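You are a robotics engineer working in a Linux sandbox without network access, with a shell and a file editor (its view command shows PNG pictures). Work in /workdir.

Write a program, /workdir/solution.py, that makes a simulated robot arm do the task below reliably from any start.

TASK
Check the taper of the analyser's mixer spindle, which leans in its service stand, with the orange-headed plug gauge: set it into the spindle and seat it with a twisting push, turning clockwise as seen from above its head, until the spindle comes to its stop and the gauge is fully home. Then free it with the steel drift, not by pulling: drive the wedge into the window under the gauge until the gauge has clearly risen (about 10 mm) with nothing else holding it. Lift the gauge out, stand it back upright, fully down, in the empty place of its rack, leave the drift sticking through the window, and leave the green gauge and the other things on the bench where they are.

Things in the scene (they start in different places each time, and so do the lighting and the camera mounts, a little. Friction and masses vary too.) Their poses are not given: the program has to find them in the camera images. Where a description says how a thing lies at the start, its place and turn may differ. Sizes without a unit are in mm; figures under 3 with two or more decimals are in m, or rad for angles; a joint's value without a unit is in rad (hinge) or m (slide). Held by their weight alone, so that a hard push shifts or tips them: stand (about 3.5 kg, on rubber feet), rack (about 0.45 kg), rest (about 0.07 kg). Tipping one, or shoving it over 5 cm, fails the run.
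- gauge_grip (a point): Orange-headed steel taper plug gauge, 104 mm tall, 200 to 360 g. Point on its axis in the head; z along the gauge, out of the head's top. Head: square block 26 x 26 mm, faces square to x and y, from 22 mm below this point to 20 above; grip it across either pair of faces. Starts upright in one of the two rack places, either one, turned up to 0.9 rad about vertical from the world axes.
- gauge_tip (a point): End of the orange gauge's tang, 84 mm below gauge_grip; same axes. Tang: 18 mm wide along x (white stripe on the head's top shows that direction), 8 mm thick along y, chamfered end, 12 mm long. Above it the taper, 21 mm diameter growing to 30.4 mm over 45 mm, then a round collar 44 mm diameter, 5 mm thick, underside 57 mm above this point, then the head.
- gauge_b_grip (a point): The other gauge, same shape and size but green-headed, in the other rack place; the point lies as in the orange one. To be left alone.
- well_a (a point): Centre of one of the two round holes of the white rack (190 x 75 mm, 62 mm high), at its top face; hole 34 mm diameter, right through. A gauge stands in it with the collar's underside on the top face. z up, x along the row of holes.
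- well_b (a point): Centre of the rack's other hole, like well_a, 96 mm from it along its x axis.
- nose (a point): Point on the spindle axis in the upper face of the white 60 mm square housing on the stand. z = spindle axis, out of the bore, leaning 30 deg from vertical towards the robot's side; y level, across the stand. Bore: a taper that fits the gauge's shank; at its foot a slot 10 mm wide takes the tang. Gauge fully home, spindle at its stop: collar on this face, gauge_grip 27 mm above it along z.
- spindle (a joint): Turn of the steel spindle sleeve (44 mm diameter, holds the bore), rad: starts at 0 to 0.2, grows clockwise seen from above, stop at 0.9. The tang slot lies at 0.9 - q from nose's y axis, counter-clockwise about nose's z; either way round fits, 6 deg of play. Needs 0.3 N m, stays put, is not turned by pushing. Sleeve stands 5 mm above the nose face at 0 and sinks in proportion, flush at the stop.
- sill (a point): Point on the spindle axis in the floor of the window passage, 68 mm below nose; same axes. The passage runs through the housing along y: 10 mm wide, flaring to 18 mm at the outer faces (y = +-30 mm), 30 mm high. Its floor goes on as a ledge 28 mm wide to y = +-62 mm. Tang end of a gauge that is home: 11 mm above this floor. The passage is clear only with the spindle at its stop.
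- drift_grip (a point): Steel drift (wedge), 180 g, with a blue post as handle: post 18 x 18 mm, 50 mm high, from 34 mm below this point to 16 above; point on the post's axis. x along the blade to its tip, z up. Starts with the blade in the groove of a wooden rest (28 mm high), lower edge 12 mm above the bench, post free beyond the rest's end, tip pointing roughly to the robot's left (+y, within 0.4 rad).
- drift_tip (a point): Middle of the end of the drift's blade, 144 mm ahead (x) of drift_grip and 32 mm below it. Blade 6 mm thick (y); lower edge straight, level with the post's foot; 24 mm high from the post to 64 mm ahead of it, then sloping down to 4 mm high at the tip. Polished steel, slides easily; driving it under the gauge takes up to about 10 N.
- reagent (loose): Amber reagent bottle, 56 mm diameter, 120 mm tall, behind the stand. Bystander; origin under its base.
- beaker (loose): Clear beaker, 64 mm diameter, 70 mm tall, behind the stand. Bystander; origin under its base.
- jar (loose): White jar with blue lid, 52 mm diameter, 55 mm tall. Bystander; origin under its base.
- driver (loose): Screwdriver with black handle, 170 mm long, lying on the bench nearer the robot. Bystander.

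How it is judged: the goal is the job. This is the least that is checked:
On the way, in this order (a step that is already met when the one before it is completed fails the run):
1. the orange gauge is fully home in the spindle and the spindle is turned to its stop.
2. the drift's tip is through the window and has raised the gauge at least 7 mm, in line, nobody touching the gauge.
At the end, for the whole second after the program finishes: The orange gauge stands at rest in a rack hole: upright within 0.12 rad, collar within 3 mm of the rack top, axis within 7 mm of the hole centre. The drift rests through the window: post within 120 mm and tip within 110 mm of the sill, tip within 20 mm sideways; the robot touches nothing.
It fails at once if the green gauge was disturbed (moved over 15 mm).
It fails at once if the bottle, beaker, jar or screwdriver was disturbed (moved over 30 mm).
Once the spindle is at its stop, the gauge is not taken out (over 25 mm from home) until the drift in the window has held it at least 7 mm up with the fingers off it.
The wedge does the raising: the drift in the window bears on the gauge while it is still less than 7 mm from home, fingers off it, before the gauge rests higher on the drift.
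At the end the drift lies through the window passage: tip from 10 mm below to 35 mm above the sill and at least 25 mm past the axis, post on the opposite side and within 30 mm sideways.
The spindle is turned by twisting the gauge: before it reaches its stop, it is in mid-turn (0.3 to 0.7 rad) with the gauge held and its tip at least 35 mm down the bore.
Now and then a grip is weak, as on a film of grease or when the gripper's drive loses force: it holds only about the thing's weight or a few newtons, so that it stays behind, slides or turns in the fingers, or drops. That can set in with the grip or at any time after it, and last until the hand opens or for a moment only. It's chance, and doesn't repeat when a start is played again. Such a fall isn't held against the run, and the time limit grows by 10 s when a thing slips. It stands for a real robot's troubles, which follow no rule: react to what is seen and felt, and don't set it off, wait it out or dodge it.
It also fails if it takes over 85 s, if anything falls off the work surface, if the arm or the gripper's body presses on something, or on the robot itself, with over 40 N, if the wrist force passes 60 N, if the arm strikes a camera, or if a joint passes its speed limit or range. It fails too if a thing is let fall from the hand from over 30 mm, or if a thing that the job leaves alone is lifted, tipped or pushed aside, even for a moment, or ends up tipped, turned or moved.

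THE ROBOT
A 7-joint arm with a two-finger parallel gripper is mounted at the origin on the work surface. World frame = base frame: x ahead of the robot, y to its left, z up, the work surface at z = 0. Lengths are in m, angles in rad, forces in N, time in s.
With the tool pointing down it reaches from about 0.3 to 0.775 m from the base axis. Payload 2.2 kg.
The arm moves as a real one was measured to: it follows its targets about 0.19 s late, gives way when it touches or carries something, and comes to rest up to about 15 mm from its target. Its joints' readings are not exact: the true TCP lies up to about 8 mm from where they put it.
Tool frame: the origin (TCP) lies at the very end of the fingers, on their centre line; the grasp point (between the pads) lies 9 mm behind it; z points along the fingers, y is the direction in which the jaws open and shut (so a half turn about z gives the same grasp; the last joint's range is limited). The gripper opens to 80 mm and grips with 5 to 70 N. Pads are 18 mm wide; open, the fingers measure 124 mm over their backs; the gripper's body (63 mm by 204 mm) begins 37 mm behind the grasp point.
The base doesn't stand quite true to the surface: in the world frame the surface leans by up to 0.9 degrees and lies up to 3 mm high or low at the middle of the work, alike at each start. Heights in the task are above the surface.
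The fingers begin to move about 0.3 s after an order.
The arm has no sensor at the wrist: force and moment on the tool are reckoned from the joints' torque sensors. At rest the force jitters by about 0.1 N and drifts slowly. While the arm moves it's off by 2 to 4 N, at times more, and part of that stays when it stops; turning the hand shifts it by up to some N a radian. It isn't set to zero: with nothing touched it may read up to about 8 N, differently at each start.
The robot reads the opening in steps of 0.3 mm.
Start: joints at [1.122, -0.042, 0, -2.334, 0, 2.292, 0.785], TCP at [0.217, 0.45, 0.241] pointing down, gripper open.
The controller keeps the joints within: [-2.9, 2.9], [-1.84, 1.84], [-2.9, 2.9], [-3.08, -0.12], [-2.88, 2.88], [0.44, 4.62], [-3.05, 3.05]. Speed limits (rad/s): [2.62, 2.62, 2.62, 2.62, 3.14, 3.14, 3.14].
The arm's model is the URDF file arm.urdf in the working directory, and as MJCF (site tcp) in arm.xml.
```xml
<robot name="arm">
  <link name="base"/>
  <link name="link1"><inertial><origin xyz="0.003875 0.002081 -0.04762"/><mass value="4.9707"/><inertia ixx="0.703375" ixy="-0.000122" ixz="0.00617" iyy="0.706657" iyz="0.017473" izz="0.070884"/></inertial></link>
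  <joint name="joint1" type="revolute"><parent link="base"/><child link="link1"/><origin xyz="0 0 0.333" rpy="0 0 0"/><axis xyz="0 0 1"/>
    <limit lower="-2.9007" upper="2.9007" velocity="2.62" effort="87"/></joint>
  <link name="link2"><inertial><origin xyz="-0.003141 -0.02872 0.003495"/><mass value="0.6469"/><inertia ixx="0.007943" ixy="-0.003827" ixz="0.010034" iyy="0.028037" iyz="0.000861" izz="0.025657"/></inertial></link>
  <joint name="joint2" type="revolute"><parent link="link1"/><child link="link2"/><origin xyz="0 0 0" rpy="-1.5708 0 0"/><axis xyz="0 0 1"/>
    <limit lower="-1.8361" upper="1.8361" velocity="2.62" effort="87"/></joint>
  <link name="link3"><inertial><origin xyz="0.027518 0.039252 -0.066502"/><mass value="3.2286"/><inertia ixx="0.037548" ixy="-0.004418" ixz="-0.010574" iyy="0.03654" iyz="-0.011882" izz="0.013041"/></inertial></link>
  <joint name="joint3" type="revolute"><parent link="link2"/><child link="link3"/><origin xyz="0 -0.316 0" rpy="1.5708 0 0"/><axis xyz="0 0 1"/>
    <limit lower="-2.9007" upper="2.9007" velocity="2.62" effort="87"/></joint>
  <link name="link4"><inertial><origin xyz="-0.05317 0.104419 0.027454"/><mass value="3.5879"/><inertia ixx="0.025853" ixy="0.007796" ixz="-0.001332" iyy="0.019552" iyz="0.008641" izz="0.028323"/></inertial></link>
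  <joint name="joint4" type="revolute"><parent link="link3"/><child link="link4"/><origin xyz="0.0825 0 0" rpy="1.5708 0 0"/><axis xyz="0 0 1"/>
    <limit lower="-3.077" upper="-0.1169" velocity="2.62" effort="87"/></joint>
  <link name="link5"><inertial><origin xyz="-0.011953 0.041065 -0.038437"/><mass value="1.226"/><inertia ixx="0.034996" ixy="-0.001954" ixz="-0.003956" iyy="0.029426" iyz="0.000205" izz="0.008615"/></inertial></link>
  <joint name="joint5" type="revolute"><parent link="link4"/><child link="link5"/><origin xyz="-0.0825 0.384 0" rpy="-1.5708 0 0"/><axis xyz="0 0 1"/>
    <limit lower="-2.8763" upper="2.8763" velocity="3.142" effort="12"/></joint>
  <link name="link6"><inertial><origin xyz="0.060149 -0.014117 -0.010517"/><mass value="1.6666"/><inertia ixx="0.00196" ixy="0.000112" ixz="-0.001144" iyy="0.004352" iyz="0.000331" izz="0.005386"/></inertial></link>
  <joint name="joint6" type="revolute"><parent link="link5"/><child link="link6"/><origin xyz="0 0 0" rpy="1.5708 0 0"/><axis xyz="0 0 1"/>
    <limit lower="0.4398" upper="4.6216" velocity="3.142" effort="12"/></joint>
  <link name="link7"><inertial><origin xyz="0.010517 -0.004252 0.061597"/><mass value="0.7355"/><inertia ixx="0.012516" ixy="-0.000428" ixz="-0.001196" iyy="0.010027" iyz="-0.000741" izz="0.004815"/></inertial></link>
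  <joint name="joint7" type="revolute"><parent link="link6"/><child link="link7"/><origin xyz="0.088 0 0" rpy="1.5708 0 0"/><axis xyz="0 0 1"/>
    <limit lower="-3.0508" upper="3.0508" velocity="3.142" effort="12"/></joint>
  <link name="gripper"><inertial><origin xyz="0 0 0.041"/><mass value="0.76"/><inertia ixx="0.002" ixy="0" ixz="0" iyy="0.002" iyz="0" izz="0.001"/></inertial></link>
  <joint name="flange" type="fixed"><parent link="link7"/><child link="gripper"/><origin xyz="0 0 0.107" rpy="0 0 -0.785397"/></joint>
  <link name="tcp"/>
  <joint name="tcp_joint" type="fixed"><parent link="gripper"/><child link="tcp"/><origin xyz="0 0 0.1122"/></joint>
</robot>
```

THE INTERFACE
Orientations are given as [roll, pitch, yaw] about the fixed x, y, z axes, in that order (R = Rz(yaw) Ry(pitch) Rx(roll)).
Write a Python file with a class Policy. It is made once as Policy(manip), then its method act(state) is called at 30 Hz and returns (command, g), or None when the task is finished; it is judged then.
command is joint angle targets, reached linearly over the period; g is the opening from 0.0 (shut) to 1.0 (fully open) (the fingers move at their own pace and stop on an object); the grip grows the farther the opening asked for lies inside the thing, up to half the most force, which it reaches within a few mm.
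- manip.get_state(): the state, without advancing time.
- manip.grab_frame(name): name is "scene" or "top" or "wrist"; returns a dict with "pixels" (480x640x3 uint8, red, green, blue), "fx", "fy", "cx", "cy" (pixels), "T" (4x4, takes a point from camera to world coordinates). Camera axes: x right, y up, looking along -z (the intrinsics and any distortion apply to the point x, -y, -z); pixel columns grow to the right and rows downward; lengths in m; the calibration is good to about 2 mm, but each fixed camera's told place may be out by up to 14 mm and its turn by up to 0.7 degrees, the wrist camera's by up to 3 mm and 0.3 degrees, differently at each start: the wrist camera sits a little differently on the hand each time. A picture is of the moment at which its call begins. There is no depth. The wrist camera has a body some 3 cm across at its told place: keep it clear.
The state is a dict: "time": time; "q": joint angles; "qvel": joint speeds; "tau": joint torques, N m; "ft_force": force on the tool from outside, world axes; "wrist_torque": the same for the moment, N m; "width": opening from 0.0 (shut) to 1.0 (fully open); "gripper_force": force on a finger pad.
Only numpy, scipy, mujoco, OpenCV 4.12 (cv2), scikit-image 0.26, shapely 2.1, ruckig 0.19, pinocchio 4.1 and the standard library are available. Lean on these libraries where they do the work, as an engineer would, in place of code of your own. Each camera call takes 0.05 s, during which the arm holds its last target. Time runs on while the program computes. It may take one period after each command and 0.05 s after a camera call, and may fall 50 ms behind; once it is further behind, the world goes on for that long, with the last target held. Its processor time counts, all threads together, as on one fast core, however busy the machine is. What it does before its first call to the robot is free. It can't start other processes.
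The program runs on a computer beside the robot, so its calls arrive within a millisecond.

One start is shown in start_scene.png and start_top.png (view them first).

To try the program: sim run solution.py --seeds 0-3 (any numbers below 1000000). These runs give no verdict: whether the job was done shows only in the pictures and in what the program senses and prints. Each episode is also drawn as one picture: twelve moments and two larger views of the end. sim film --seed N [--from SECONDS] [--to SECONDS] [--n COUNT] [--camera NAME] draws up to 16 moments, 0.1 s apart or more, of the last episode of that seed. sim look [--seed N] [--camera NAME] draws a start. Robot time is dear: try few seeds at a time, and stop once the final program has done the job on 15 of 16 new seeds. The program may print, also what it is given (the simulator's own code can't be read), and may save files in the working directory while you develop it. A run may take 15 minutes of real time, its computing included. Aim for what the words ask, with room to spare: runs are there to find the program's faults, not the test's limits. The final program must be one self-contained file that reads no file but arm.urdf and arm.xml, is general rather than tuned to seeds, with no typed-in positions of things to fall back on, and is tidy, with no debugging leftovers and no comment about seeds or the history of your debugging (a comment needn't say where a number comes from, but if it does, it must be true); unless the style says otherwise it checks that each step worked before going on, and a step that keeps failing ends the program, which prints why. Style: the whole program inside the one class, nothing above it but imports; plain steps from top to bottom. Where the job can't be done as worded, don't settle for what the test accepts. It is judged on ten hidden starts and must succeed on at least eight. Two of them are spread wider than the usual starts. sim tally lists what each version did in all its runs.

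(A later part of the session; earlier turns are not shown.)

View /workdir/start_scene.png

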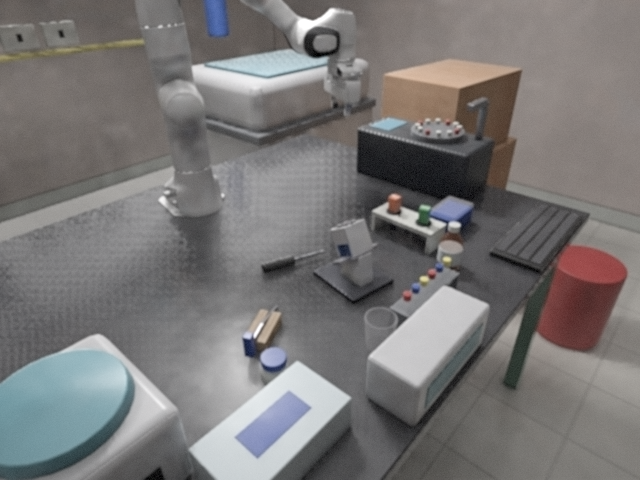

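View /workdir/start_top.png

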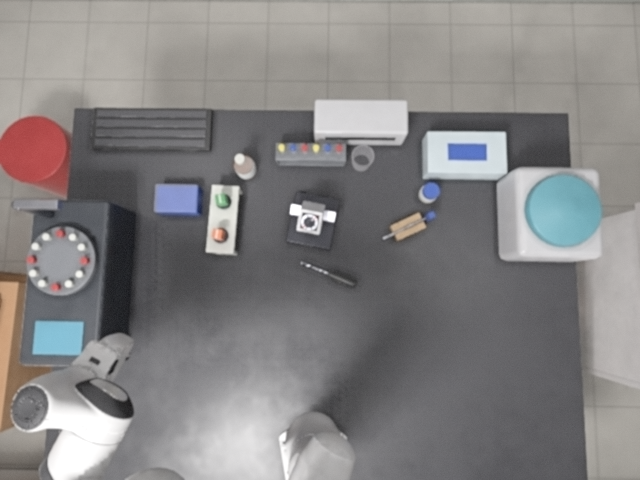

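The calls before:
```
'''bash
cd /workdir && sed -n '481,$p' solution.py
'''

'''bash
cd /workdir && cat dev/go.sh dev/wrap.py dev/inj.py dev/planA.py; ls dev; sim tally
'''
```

```text
    def slipped(self, frame, strict=True):
        """Whether the held thing has moved in the fingers; if so, its new pose in the hand is measured."""
        try:
            self.check_width()
        except RuntimeError:
            if strict:
                raise
            return True
        hand, corners = frame["T"] @ inv(self.mount), np.vstack([part[0][::4] for part in self.held.model[:2]])
        seen, score = self.see_in_hand(frame, self.in_hand, self.SLIP_SPREAD)
        before, now = (self.project(frame, hand @ T, corners) for T in (self.in_hand @ self.first_seen, seen))
        if score > 0.45 and np.median(norm(now - before, axis=1)) < 6:
            return False
        pads = self.pose([0, 0, -self.PAD])
        guesses = [pads @ self.pose([0, 0, slide], [0, swing, 0]) @ inv(pads) @ self.in_hand
                   for slide, swing in product((0, 0.008, 0.016), np.arange(-0.9, 0.5, 0.15))]
        seen, score = max((self.see_in_hand(frame, guess, [0.003, 0.0005, 0.005, 0.004, 0.08, 0.004]) for guess in guesses),
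                          key=lambda fit: fit[1])
        if score > 0.45:
            self.in_hand, self.first_seen = seen, np.eye(4)
        elif strict:
            raise RuntimeError(f"cannot make out how the {self.held.name} sits in the fingers")
        return True

    def check_width(self):
        gap = 0.08 * self.state["width"] - self.held.width
        if gap < -0.004 or self.ticks_empty > 6:
            thing, self.held = self.held, None
            thing.pose, thing.lost = self.hand @ self.in_hand, True
            raise RuntimeError(f"the {thing.name} is not between the fingers")
        if gap > 0.004:
            raise RuntimeError(f"the {self.held.name} is askew in the fingers")

    def lift(self, direction, first, total):
        """Lift a little, make sure that the thing came along, then lift the rest of the way."""
        start = self.goal
        yield from self.move(self.shifted(start, first * np.array(direction)))
        if self.slipped((yield from self.look())):
            raise RuntimeError(f"the {self.held.name} slipped in the fingers")
        yield from self.move(self.shifted(start, total * np.array(direction)))
        if self.state["gripper_force"] < 30:
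            raise RuntimeError(f"the grip on the {self.held.name} is weak")

    def line_up(self, pose):
        """Bring the held thing to a pose, allowing for a slip on the way."""
        for _ in range(2):
            yield from self.move(self.holding_at(pose))
            if not self.slipped((yield from self.look())):
                return
            print(f"The {self.held.name} slipped in the fingers.")
            if self.held is self.drift:
                break
        raise RuntimeError(f"the grip on the {self.held.name} does not hold")

    def lower(self, up, distance):
        """Let the held thing down gently until it is felt to land, at most by distance."""
        self.soft = True
        start, slack, unloaded = self.goal, self.lag() @ up, self.state["ft_force"] @ up
        for depth in np.arange(0, distance, 0.024 * self.DT):
            self.aim(self.shifted(start, -depth * np.array(up)))
            yield
            if self.state["ft_force"] @ up - unloaded > 7 or slack - self.lag() @ up > 0.006:
                break
        self.stay(soft=True)
        yield from self.wait(0.1)

    def press(self, force):
        start = self.push
        for share in np.linspace(0, 1, 9):
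            self.push = start + share * (force - start)
            yield

    def release(self):
        thing, self.held = self.held, None
        thing.pose = self.holding(self.hand)
        self.opening = (thing.width + 0.03) / 0.08
        self.stay(soft=True)
        yield from self.wait(0.7)
        self.stay()

    # ---------------------------------------------------------------- poses

    def gauge_grasp_in_rack(self):
        """The grasp that keeps the long side of the gripper's body clear of the stand, and asks for little turning."""
        def cost(hand):
            x, y = np.abs(inv(hand) @ self.stand.pose)[:2, 3]
            clearance = np.hypot(max(x - 0.032, 0), max(y - 0.102, 0)) - 0.042
            across_tang = abs(hand[:3, 0] @ self.gauge.pose[:3, 1])
            return 60 * max(0.025 - clearance, 0) - 0.8 * across_tang - hand[:2, 0] @ [0.3, 0.7]

        return min((self.gauge.pose @ self.gauge_grasp(k * np.pi / 2) for k in range(4)), key=cost)

    def gauge_grasp_in_spindle(self, yaw):
        """The grasp whose turn about the spindle axis is nearest to yaw."""
        wanted = self.stand.pose[:3, :3] @ [np.cos(yaw), np.sin(yaw), 0]
        return max((self.gauge.pose @ self.gauge_grasp(k * np.pi / 2) for k in range(4)), key=lambda hand: hand[:3, 0] @ wanted)

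    def gauge_grasp(self, yaw):
        """The hand in the gauge's frame."""
        return self.pose([0, 0, 0.001], [np.pi, 0, yaw]) @ self.pose([0, 0, self.PAD])

    def drift_grasp(self):
        """The hand in the drift's frame. It leans back to keep its camera clear of the gauge, less so at full stretch."""
        wrist = self.rest @ self.ON_REST @ [-0.08, 0, 0, 1]
        pitch = np.interp(norm(wrist[:2]), [0.76, 0.795], [0.38, 0.22])
        return self.pose([0, 0, 0.004], [np.pi, -pitch, 0]) @ self.pose([0, 0, self.PAD])

    def in_spindle(self, height, turn):
        """The gauge at a height above home, its tang turned from the nose's y axis."""
        return self.stand.pose @ self.pose([0, 0, self.COLLAR + height], [0, 0, np.pi / 2 + turn])

    def in_window(self, tip, height=0.0):
        """The drift with its tip so far past the spindle axis, at a height above the window's floor."""
        return self.stand.pose @ self.pose([0, tip - self.BLADE, self.POST_FOOT - self.SILL + height], [0, 0, np.pi / 2])

    def holding_at(self, pose):
        """The hand that holds the held thing at a pose."""
        return pose @ inv(self.in_hand)

    def holding(self, hand):
        """The held thing's pose for a pose of the hand."""
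        return hand @ self.in_hand

    def held_in(self, frame_pose):
        return inv(frame_pose) @ self.holding(self.hand)

    def held_turn(self):
        """The held gauge's tang from the nose's y axis, counter-clockwise."""
        return (self.bearing(self.held_in(self.stand.pose)[:, 0]) - np.pi / 2 + 1) % np.pi - 1

    def stands_in(self, gauge, holder):
        """Whether the tip of a gauge at this pose is in the spindle's bore or the rack's hole."""
        x, y, z, _ = inv(holder.pose) @ gauge @ [0, 0, -self.GAUGE_TIP, 1]
        return np.hypot(x, y) < 0.02 and z < -0.005

    def is_down_in_rack(self):
        gauge = inv(self.rack.pose) @ self.gauge.pose
        return norm(gauge[:2, 3]) < 0.007 and gauge[2, 3] - self.COLLAR < 0.005 and gauge[2, 2] > np.cos(0.08)

    def drift_depth(self, drift):
        """How far the tip of a drift at this pose is past the spindle axis."""
        return (inv(self.stand.pose) @ drift @ [self.BLADE, 0, 0, 1])[1]

    def is_in_window(self, drift):
        x, y, z, _ = inv(self.stand.pose) @ drift @ [0, 0, -self.POST_FOOT, 1]
        return abs(x) < 0.02 and abs(z + self.SILL) < 0.03 and -0.02 < y + self.BLADE < 0.09

    def viewing(self, point, hand, distance):
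        """The hand, turned as given, with the point straight ahead of its camera."""
        camera = hand @ self.mount
        return self.shifted(hand, point + distance * camera[:3, 2] - camera[:3, 3])

    @staticmethod
    def pose(xyz=(0, 0, 0), rpy=(0, 0, 0)):
        T = np.eye(4)
        T[:3, :3], T[:3, 3] = Rotation.from_euler("xyz", rpy).as_matrix(), xyz
        return T

    @staticmethod
    def shifted(T, offset):
        T = T.copy()
        T[:3, 3] += offset
        return T

    @staticmethod
    def turned(T, rotvec):
        T = T.copy()
        T[:3, :3] = Rotation.from_rotvec(rotvec).as_matrix() @ T[:3, :3]
        return T

    @staticmethod
    def between(start, end):
        """Offset and rotation vector that take one pose to another."""
        return end[:3, 3] - start[:3, 3], Rotation.from_matrix(end[:3, :3] @ start[:3, :3].T).as_rotvec()

    @staticmethod
    def angle(T):
        return Rotation.from_matrix(T[:3, :3]).magnitude()

    @staticmethod
    def bearing(vector):
        return np.arctan2(vector[1], vector[0])

    @staticmethod
    def in_reach(point):
        return 0.25 < norm(point[:2]) < 0.78 and point[0] > 0.15

    # ---------------------------------------------------------------- motion

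    def lean_elbow(self):
        """Swing the elbow out to the left, clear of the upright shoulder's singularity, and the hand to the front."""
        start, end = self.joints, np.array([1.95, 0.55, -1.5, -2.25, 0.7, 2.15, -0.7])
        for s in self.ramp(1.7):
            self.joints = start + s ** np.array([1, 2.2, 1, 1, 2.2, 1, 1]) * (end - start)
            self.goal = self.kinematics(self.joints)[0]
            yield

    def move(self, goal, speed=1.0, arc=0.0):
        """Smooth straight move of the TCP, bowed upwards by arc."""
        start, lean = self.goal, self.elbow(self.joints)[0]
        offset, turn = self.between(start, goal)
        # The elbow leans to the left, as far as the reach allows: otherwise the forearm would
        # line up with the spindle's axis, where the wrist is singular.
        new_lean = np.interp(norm((goal @ [0, 0, -0.22, 1])[:2]), [0.58, 0.72], [0.18, 0])
        shares = np.linspace(0, 1, 13)
        # A large turn of the hand goes the long way round if the last joint's range asks for it.
        for turn in [turn] if norm(turn) < 2.2 else [turn, turn * (1 - 2 * np.pi / norm(turn))]:
            route = [self.joints]
            for s in shares[1:]:
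                pose = self.turned(self.shifted(start, s * offset + [0, 0, 4 * arc * s * (1 - s)]), s * turn)
                route.append(self.reach(pose, route[-1], lean + s * (new_lean - lean)))
            if norm(np.concatenate(self.between(self.kinematics(route[-1])[0], goal))) < 0.003:
                break
        else:
            raise RuntimeError("the place is out of reach")
        route = CubicSpline(shares, route)
        joint_time = np.max(np.abs(route(shares, 1)) / self.JOINT_SPEED * (6 * shares * (1 - shares) + 0.4)[:, None]) / 0.6
        for s in self.ramp(max(2.7 * np.sqrt(norm(offset)), norm(offset) / 0.3, 0.25 + joint_time) / speed):
            self.joints = route(s)
            self.goal = self.kinematics(self.joints)[0]
            yield

    def ramp(self, duration):
        """Smooth progress from 0 to 1, given up if the hand does not follow."""
        for t in np.linspace(0, 1, int(duration / self.DT) + 2)[1:]:
            yield t ** 3 * (10 - 15 * t + 6 * t * t)
            if norm(self.lag()) > 0.02:
                raise RuntimeError("the hand is blocked")
            if self.held:
                self.check_width()

    def aim(self, goal):
        """Take a pose close to the last as the goal."""
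        self.goal, self.joints = goal, self.reach(goal, self.joints, self.elbow(self.joints)[0])

    def wait(self, seconds):
        for _ in range(round(seconds / self.DT)):
            yield

    def look(self):
        """A wrist picture, taken once the arm has come to rest."""
        yield from self.wait(0.13)
        for _ in range(15):
            if np.abs(self.state["qvel"]).max() < 0.03:
                break
            yield
        return self.manip.grab_frame("wrist")

    def stay(self, soft=False):
        """Take the present pose as the goal."""
        self.goal, self.soft, self.push = self.hand, soft, np.zeros(3)
        self.joints = self.state["q"].copy()
        self.path = deque([self.joints] * 5, maxlen=5)

    def lag(self):
        """How far the TCP is behind where it should be by now."""
        return self.kinematics(self.path[-3])[0][:3, 3] - self.hand[:3, 3]

    def kinematics(self, q):
        """TCP pose and the Jacobians of the TCP and the flange."""
        arm, data = self.arm, self.arm_data
        data.qpos[:] = q
        mujoco.mj_kinematics(arm, data)
        mujoco.mj_comPos(arm, data)
        T, tcp, flange = np.eye(4), np.zeros((6, 7)), np.zeros((6, 7))
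        T[:3, :3], T[:3, 3] = data.site("tcp").xmat.reshape(3, 3), data.site("tcp").xpos
        mujoco.mj_jacSite(arm, data, tcp[:3], tcp[3:], arm.site("tcp").id)
        mujoco.mj_jacBody(arm, data, flange[:3], flange[3:], arm.body("gripper").id)
        return T, tcp, flange

    def elbow(self, q):
        """How far the elbow lies to the left of the upright plane through the wrist, and its Jacobian."""
        self.kinematics(q)
        elbow, wrist = self.arm_data.body("link4"), self.arm_data.body("link7")
        J = np.zeros((2, 3, 7))
        for jacobian, body in zip(J, (elbow, wrist)):
            mujoco.mj_jacBody(self.arm, self.arm_data, jacobian, None, body.id)
        x, y, _ = wrist.xpos
        left = np.array([-y, x, 0]) / np.hypot(x, y)
        return elbow.xpos @ left, left @ (J[0] - J[1] * (elbow.xpos @ [x, y, 0]) / (x * x + y * y))

    def reach(self, goal, q, lean):
        """Joint angles close to q that put the hand at a nearby goal, with the elbow leaning as asked."""
        for _ in range(3):
            T, J, _ = self.kinematics(q)
            side, row = self.elbow(q)
            A, error = np.vstack([J, 0.3 * row]), np.r_[np.concatenate(self.between(T, goal)), 0.3 * (lean - side)]
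            q = np.clip(q + np.linalg.solve(A.T @ A + 2e-5 * np.eye(7), A.T @ error), *self.limits)
        return q

    def servo(self):
        """Joint targets that make the springy arm follow the goal, three periods late."""
        self.path.append(self.joints)
        path = np.array(self.path)
        speeds = np.diff(path, axis=0) / self.DT
        speed, acceleration = speeds[-1], (speeds[-1] - speeds[-2]) / self.DT
        error = 0.9 * path[1] + 0.1 * path[2] - self.state["q"]
        speed_error = speeds[:2].mean(axis=0) - self.state["qvel"]
        if self.soft:
            error = speed_error = np.zeros(7)

        _, tcp, flange = self.kinematics(path[-1])
        spring = np.diag(self.JOINT_SPRING) + flange.T * self.FLANGE_SPRING @ flange
        damper = np.diag(self.JOINT_DAMPER) + flange.T * self.FLANGE_DAMPER @ flange
        inertia = np.zeros(7)
        mujoco.mj_makeM(self.arm, self.arm_data)
        mujoco.mj_mulM(self.arm, self.arm_data, inertia, acceleration)
        self.trim = np.clip(self.trim + 2 * spring @ error * self.DT, -6, 6)
        torque = (inertia + self.trim
                  + damper @ (speed + acceleration * self.DT / 2 + 0.4 * speed_error)
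                  + self.JOINT_FRICTION * np.clip((speed + 10 * error + 0.8 * speed_error) / 0.02, -1, 1)
                  + tcp[:3].T @ (self.push + [0, 0, self.held.weight if self.held else 0]))
        target = path[-1] + 0.6 * error + np.linalg.solve(spring, torque)
        return np.clip(target, self.arm.jnt_range[:, 0] + 0.02, self.arm.jnt_range[:, 1] - 0.02)

    # ---------------------------------------------------------------- vision

    def blobs(self, frame, colour):
        """Pixels of each patch of a colour."""
        hue, tolerance, saturation = {"orange": (9, 5, 42), "wood": (16, 6, 35), "red": (179, 6, 70),
                                      "green": (65, 18, 30), "blue": (114, 10, 50)}[colour]
        h, s, v = cv2.split(cv2.cvtColor(cv2.GaussianBlur(frame["pixels"], (0, 0), 0.8), cv2.COLOR_RGB2HSV))
        mask = (np.abs((h.astype(np.int16) - hue + 90) % 180 - 90) <= tolerance) & (s > saturation) & (v > 50)
        size = int(0.012 * frame["fx"] / frame["T"][2, 3]) | 1
        mask = cv2.morphologyEx(mask.astype(np.uint8), cv2.MORPH_CLOSE, np.ones((size, size)) if colour != "red" else None)
        _, labels, stats, _ = cv2.connectedComponentsWithStats(mask)
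        return [np.argwhere(labels[y:y + h, x:x + w] == k)[:, ::-1] + [x, y]
                for k, (x, y, w, h, area) in enumerate(stats) if k and area >= 12]

    def spots(self, frame, colour, height, smallest, largest):
        """Places within reach, at the given height, of the patches of a colour and size."""
        found = []
        for blob in self.blobs(frame, colour):
            spot = self.on_plane(frame, blob.mean(axis=0), self.pose([0, 0, height]))
            size = np.sqrt(len(blob)) * (frame["T"][:3, 3] - spot) @ frame["T"][:3, 2] / frame["fx"]
            if smallest < size < largest and self.in_reach(spot):
                found.append(spot)
        return found

    @staticmethod
    def best_pair(pairs, distance, what):
        misfits = [abs(norm(a - b) - distance) for a, b in pairs]
        if not pairs or min(misfits) > 0.35 * distance:
            raise RuntimeError(f"cannot see {what}")
        return pairs[np.argmin(misfits)]

    @staticmethod
    def nearest(spots, point, what, within=0.06):
        distances = [norm(spot - point) for spot in spots]
        if not spots or min(distances) > within:
            raise RuntimeError(f"cannot see {what}")
        return spots[np.argmin(distances)]

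    def locate(self, frame, thing, spread, guesses=None, axes=np.eye(4), behind=(), model=None):
        """Update a thing's pose with the best fit from the guesses, or from its last pose."""
        screens = [(part[0], other.pose) for other in behind for part in other.model if part[3]]
        fits = [self.fit(frame, model or thing.model, guess, spread, axes, screens) for guess in guesses or [thing.pose]]
        pose, score = max(fits, key=lambda fit: fit[1])
        if score < 0.45:
            raise RuntimeError(f"cannot make out the {thing.name}")
        thing.pose = pose

    def fit(self, frame, model, guess, spread, axes, screens):
        """Pull a model's outline onto the edges in a picture.

        spread is how far the guess may be out along and about the given axes;
        screens are the corners and poses of solids in front of the model.
        Returns the pose and the share of the outline that lies on an edge.
        """
        def moved(x):
            return self.turned(self.shifted(guess, axes[:3, :3] @ x[:3]), axes[:3, :3] @ x[3:])

        def gaps(x):
            return ((self.project(frame, moved(x), points) - edges) * normals).sum(axis=1)

        hidden = np.zeros(frame["pixels"].shape[:2], np.uint8)
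        for corners, pose in screens:
            hull = cv2.convexHull(self.project(frame, pose, corners).astype(np.int32))
            cv2.polylines(cv2.fillConvexPoly(hidden, hull, 1), [hull], True, 1, 9)
        x, prior = np.zeros(6), np.diag(1 / np.square(spread))
        for reach in (20, 14, 9, 6, 4, 3):
            T = moved(x)
            parts = [(points, normals, np.full(len(points), 1 if sign else 0.5),
                      *self.find_edges(self.channel(frame, colour), self.project(frame, T, points), normals, sign, reach))
                     for points, normals, colour, sign in self.outline(frame, model, T, hidden.copy())]
            if not parts:
                return guess, 0.0
            points, normals, trust, edges, strength = map(np.concatenate, zip(*parts))
            gap, step = gaps(x), np.zeros(6)
            J = np.stack([(gaps(x + d) - gap) / 1e-5 for d in 1e-5 * np.eye(6)], axis=1)
            for _ in range(4):
                weight = strength / (1 + ((gap + J @ step) / (0.3 * reach)) ** 2) / 4
                step = -np.linalg.solve(J.T * weight @ J + prior, J.T * weight @ gap + prior @ x)
            x = x + step
        on_edge = (np.abs(gaps(x)) < 2.5) * strength * trust
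        return moved(x), on_edge.sum() / max(trust.sum(), 40)

    def outline(self, frame, model, T, hidden):
        """For each part, the visible ones of 64 points round its silhouette and their outward image normals."""
        for corners, colour, sign, solid in model:
            pixels = self.project(frame, T, corners)
            hull = cv2.convexHull(pixels.astype(np.float32), returnPoints=False)[:, 0]
            hull = np.r_[hull, hull[0]]
            sides = np.diff(pixels[hull], axis=0)
            lengths = norm(sides, axis=1) + 1e-9
            along = np.r_[0, np.cumsum(np.minimum(lengths, 70))]
            marks = (np.arange(64) + 0.5) / 64 * along[-1]
            side = np.searchsorted(along, marks) - 1
            points = np.stack([np.interp(marks, along, corners[hull, k]) for k in range(3)], axis=1)
            normals = sides[side, ::-1] * [1, -1] / lengths[side, None]
            u, v = self.project(frame, T, points).T.astype(int)
            seen = (u > 3) & (u < hidden.shape[1] - 4) & (v > 3) & (v < hidden.shape[0] - 4)
            seen[seen] = hidden[v[seen], u[seen]] == 0
            if colour and seen.any():
                yield points[seen], normals[seen], colour, sign
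            if solid:
                cv2.fillConvexPoly(hidden, pixels[hull].astype(np.int32), 1)

    @staticmethod
    def find_edges(image, pixels, normals, sign, reach):
        """The clearest edge along each normal, and its strength from 0 to 1."""
        steps = np.arange(-reach - 2, reach + 3)
        grid = (pixels[:, None] + steps[:, None] * normals[:, None]).astype(np.float32)
        profile = cv2.remap(image, grid, None, cv2.INTER_LINEAR, borderMode=cv2.BORDER_REPLICATE)
        fall = profile[:, :-2] - profile[:, 2:]
        fall = fall * sign if sign else np.abs(fall)
        left, middle, right = fall[:, :-2], fall[:, 1:-1], fall[:, 2:]
        peaks = np.where((middle >= left) & (middle > right), middle, 0)
        best = np.arange(len(pixels)), np.argmax(peaks / (1 + (steps[2:-2] / reach) ** 2), axis=1)
        bend = np.minimum(left[best] - 2 * middle[best] + right[best], -1e-6)
        offset = steps[2:-2][best[1]] + np.clip(0.5 * (left[best] - right[best]) / bend, -0.5, 0.5)
        return pixels + offset[:, None] * normals, np.clip(peaks[best] / 0.08 - 0.6, 0, 1)

    @staticmethod
    def channel(frame, name):
        if name not in frame:
            r, g, b = cv2.split(cv2.GaussianBlur(frame["pixels"].astype(np.float32), (0, 0), 1.0))
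            orange = 9 * (r - b) / (r + g + b + 300)
            frame.update(grey=(r + g + b) / 300, orange=orange, blue=-orange)
        return frame[name]

    @staticmethod
    def project(frame, T, points):
        to_camera = inv(frame["T"]) @ T
        x, y, z = (points @ to_camera[:3, :3].T + to_camera[:3, 3]).T
        depth = np.maximum(-z, 0.01)
        return np.c_[frame["cx"] + frame["fx"] * x / depth, frame["cy"] - frame["fy"] * y / depth]

    @staticmethod
    def on_plane(frame, pixel, plane):
        """Where a pixel's ray meets the x-y plane of a pose."""
        eye = frame["T"][:3, 3]
        ray = frame["T"][:3, :3] @ [(pixel[0] - frame["cx"]) / frame["fx"], (frame["cy"] - pixel[1]) / frame["fy"], -1]
        return eye + ray * ((plane[:3, 3] - eye) @ plane[:3, 2]) / (ray @ plane[:3, 2])

    @staticmethod
    def box(x0, x1, y0, y1, z0, z1, rounding=0.0):
        """Corner points, in m, of a box given in mm."""
        corners = np.array([(x, y, z) for x in (x0 + rounding, x1 - rounding)
                            for y in (y0 + rounding, y1 - rounding) for z in (z0 + rounding, z1 - rounding)])
        ball = np.array([d for d in np.ndindex(3, 3, 3) if d != (1, 1, 1)]) - 1.0
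        ball *= rounding / norm(ball, axis=1, keepdims=True)
        return np.unique((corners[:, None] + ball).reshape(-1, 3), axis=0) / 1000

    @staticmethod
    def disc(radius, *heights):
        """Rim points, in m, of a disc given in mm."""
        turns = np.linspace(0, 2 * np.pi, 48, endpoint=False)
        return np.array([(radius * np.cos(a), radius * np.sin(a), z) for a in turns for z in heights]) / 1000
```

```text
#!/bin/bash
cd /workdir; cat solution.py dev/wrap.py $2 > dev/logged.py; sim run dev/logged.py --seeds $1

# ---- development logging wrapper
import pickle, hashlib
Base = Policy
class Tap:
    def __init__(s, m, p): s.m, s.p = m, p
    def get_state(s): return s.m.get_state()
    def grab_frame(s, n):
        f = s.m.grab_frame(n); f['id'] = len(s.p.frames)
        s.p.frames.append(dict(f, name=n, t=s.p.state['time'], fits=[])); return f
class Policy(Base):
    def __init__(s, m):
        s.frames, s.log = [], []
        super().__init__(Tap(m, s))
    def show(s, T): return f"{np.round(T[:3,3]*1e3,1)} {np.round(Rotation.from_matrix(T[:3,:3]).as_euler('xyz',degrees=True),1)}"
    def fit(s, frame, model, guess, spread, axes, *a, **k):
        T, sc = super().fit(frame, model, guess, spread, axes, *a, **k)
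        nm = [n for n in ('gauge','drift','stand','rack') if getattr(s,n).model[0] is model[0]]
        s.frames[frame['id']]['fits'].append((nm[0] if nm else '?', guess.copy(), spread, axes, T.copy(), sc)); return T, sc
    def locate(s, frame, thing, *a, **k):
        try: return super().locate(frame, thing, *a, **k)
        finally: print(f"{s.state['time']:.1f} #{frame['id']} {thing.name} {s.show(thing.pose)} sc", round(max(f[5] for f in s.frames[frame['id']]['fits'] if f[0]==thing.name),2))
    def slipped(s, frame, *a, **k):
        old = s.in_hand; n = len(s.frames[frame['id']]['fits']); h = s.held
        try: return super().slipped(frame, *a, **k)
        finally:
            F = s.frames[frame['id']]['fits'][n:]
            if F:
                d = s.between(old, s.in_hand); c = np.vstack([p[0][::4] for p in h.model[:2]]); H = frame['T']@inv(s.mount)
                px = np.median(norm(s.project(frame, F[0][4], c)-s.project(frame, H@old@s.first_seen, c), axis=1))
                print(f"{s.state['time']:.1f} #{frame['id']}   hand {h.name} px {px:.1f} sc {F[0][5]:.2f} f {s.state['gripper_force']:.0f}" + (f" SLIP {np.round(d[0]*1e3,1)} {np.round(np.degrees(d[1]),1)} {max(f[5] for f in F[1:]):.2f}" if len(F)>1 else ''))
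    def measure_rise(s,*a):
        r = yield from super().measure_rise(*a); print('   RISE', s.show(inv(s.stand.pose)@s.gauge.pose@s.pose([0,0,-s.COLLAR],[0,0,-np.pi/2]))); return r
    def act(s, st):
        np.set_printoptions(suppress=True)
        try: r = super().act(st)
        except Exception:
            import traceback; print(traceback.format_exc()); r = None
        if r is not None:
            s.log.append(dict(st, cmd=r[0], g=r[1], goal=s.goal, hand=s.hand, lag=s.kinematics(s.path[-4])[0][:3,3]-s.hand[:3,3], soft=s.soft, push=s.push, trim=s.trim, stand=s.stand.pose.copy(), inh=s.in_hand, held=s.held and s.held.name))
        if r is None or st['time'] > 84 and len(s.log) % 60 == 0:
            tag = hashlib.md5(s.frames[1]['T'].tobytes()).hexdigest()[:4]
            pickle.dump((s.log, s.frames), open(f'/workdir/data/run_{tag}.pkl', 'wb')); print('saved', tag, 'weak', [(round(x['time'],1), round(x['gripper_force'])) for x in s.log[::3] if x['held'] and x['gripper_force']<33.5][:12])
        return r

class Policy(Policy):
    """Loosens the grip at chosen moments: (method, call number) -> (delay, duration, squeeze in mm)."""
    def __init__(s,m):
        super().__init__(m); s.n={}; s.inj=None
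        for name in ('lift','line_up','twist_to_stop','drive_wedge','carry_to_spindle','stand_in_rack'):
            setattr(s,name,s.hook(name,getattr(s,name)))
    def hook(s,name,f):
        def g(*a,**k):
            s.n[name]=s.n.get(name,0)+1
            spec=PLAN[hashlib.md5(s.frames[1]['T'].tobytes()).hexdigest()[:4]].get((name,s.n[name]))
            if spec:
                t=s.state['time']+spec[0]; s.inj=(t,t+spec[1],(s.held.width-spec[2]/1e3)/.08); print(f'>>> inject {name} at {t:.1f}',spec)
            return f(*a,**k)
        return g
    def act(s,st):
        r=super().act(st)
        if r is None or not s.inj: return r
        if r[1]>0 or st['time']>s.inj[1]: s.inj=None
        elif st['time']>=s.inj[0]: return r[0],s.inj[2]
        return r
PLAN={'0118':{('lift',1):(0,9,.1),('twist_to_stop',1):(.3,9,.3)},
      '291d':{('lift',2):(-.1,9,.1),('drive_wedge',1):(.6,9,.1)},
      'e6f7':{('carry_to_spindle',1):(.6,.9,.17),('line_up',2):(.2,9,.15)}}
dw.py
exp1.py
go.sh
ident.py
inj.py
logged.py
p0.py
p1.py
pl.py
planA.py
plot.py
s2.py
show.py
sur.py
t.py
t2.py
t3.py
t4.py
t5.py
tune.py
tw.py
v1.py
vis.py
wrap.py
x.py
version 1, dev/p0.py: 2 runs, on seeds 1-2; peak wrist force 0 N, highest fall 0 mm, largest shift of a thing to be left alone 0 mm
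version 2, dev/p1.py: 1 runs, on seeds 2; peak wrist force 1 N, highest fall 0 mm, largest shift of a thing to be left alone 0 mm
version 3, dev/logged.py: 1 runs, on seeds 2; peak wrist force 6 N, highest fall 0 mm, largest shift of a thing to be left alone 0 mm
version 4, dev/logged.py: 1 runs, on seeds 2; peak wrist force 5 N, highest fall 0 mm, largest shift of a thing to be left alone 0 mm
version 5, dev/logged.py: 1 runs, on seeds 2; peak wrist force 8 N, highest fall 0 mm, largest shift of a thing to be left alone 0 mm
version 6, dev/logged.py: 1 runs, on seeds 2; peak wrist force 17 N, highest fall 0 mm, largest shift of a thing to be left alone 0 mm
version 7, dev/logged.py: 1 runs, on seeds 2; peak wrist force 40 N, highest fall 0 mm, largest shift of a thing to be left alone 0 mm
version 8, dev/logged.py: 4 runs, on seeds 3-6; peak wrist force 19 N, highest fall 0 mm, largest shift of a thing to be left alone 0 mm
version 9, dev/logged.py: 1 runs, on seeds 6; peak wrist force 19 N, highest fall 0 mm, largest shift of a thing to be left alone 0 mm
version 10, dev/logged.py: 4 runs, on seeds 4-7; peak wrist force 25 N, highest fall 0 mm, largest shift of a thing to be left alone 1 mm
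version 11, dev/logged.py: 2 runs, on seeds 4,6; peak wrist force 6 N, highest fall 0 mm, largest shift of a thing to be left alone 0 mm
version 12, dev/logged.py: 3 runs, on seeds 4-6; peak wrist force 16 N, highest fall 0 mm, largest shift of a thing to be left alone 118 mm
The program as it stands hasn't run.
```

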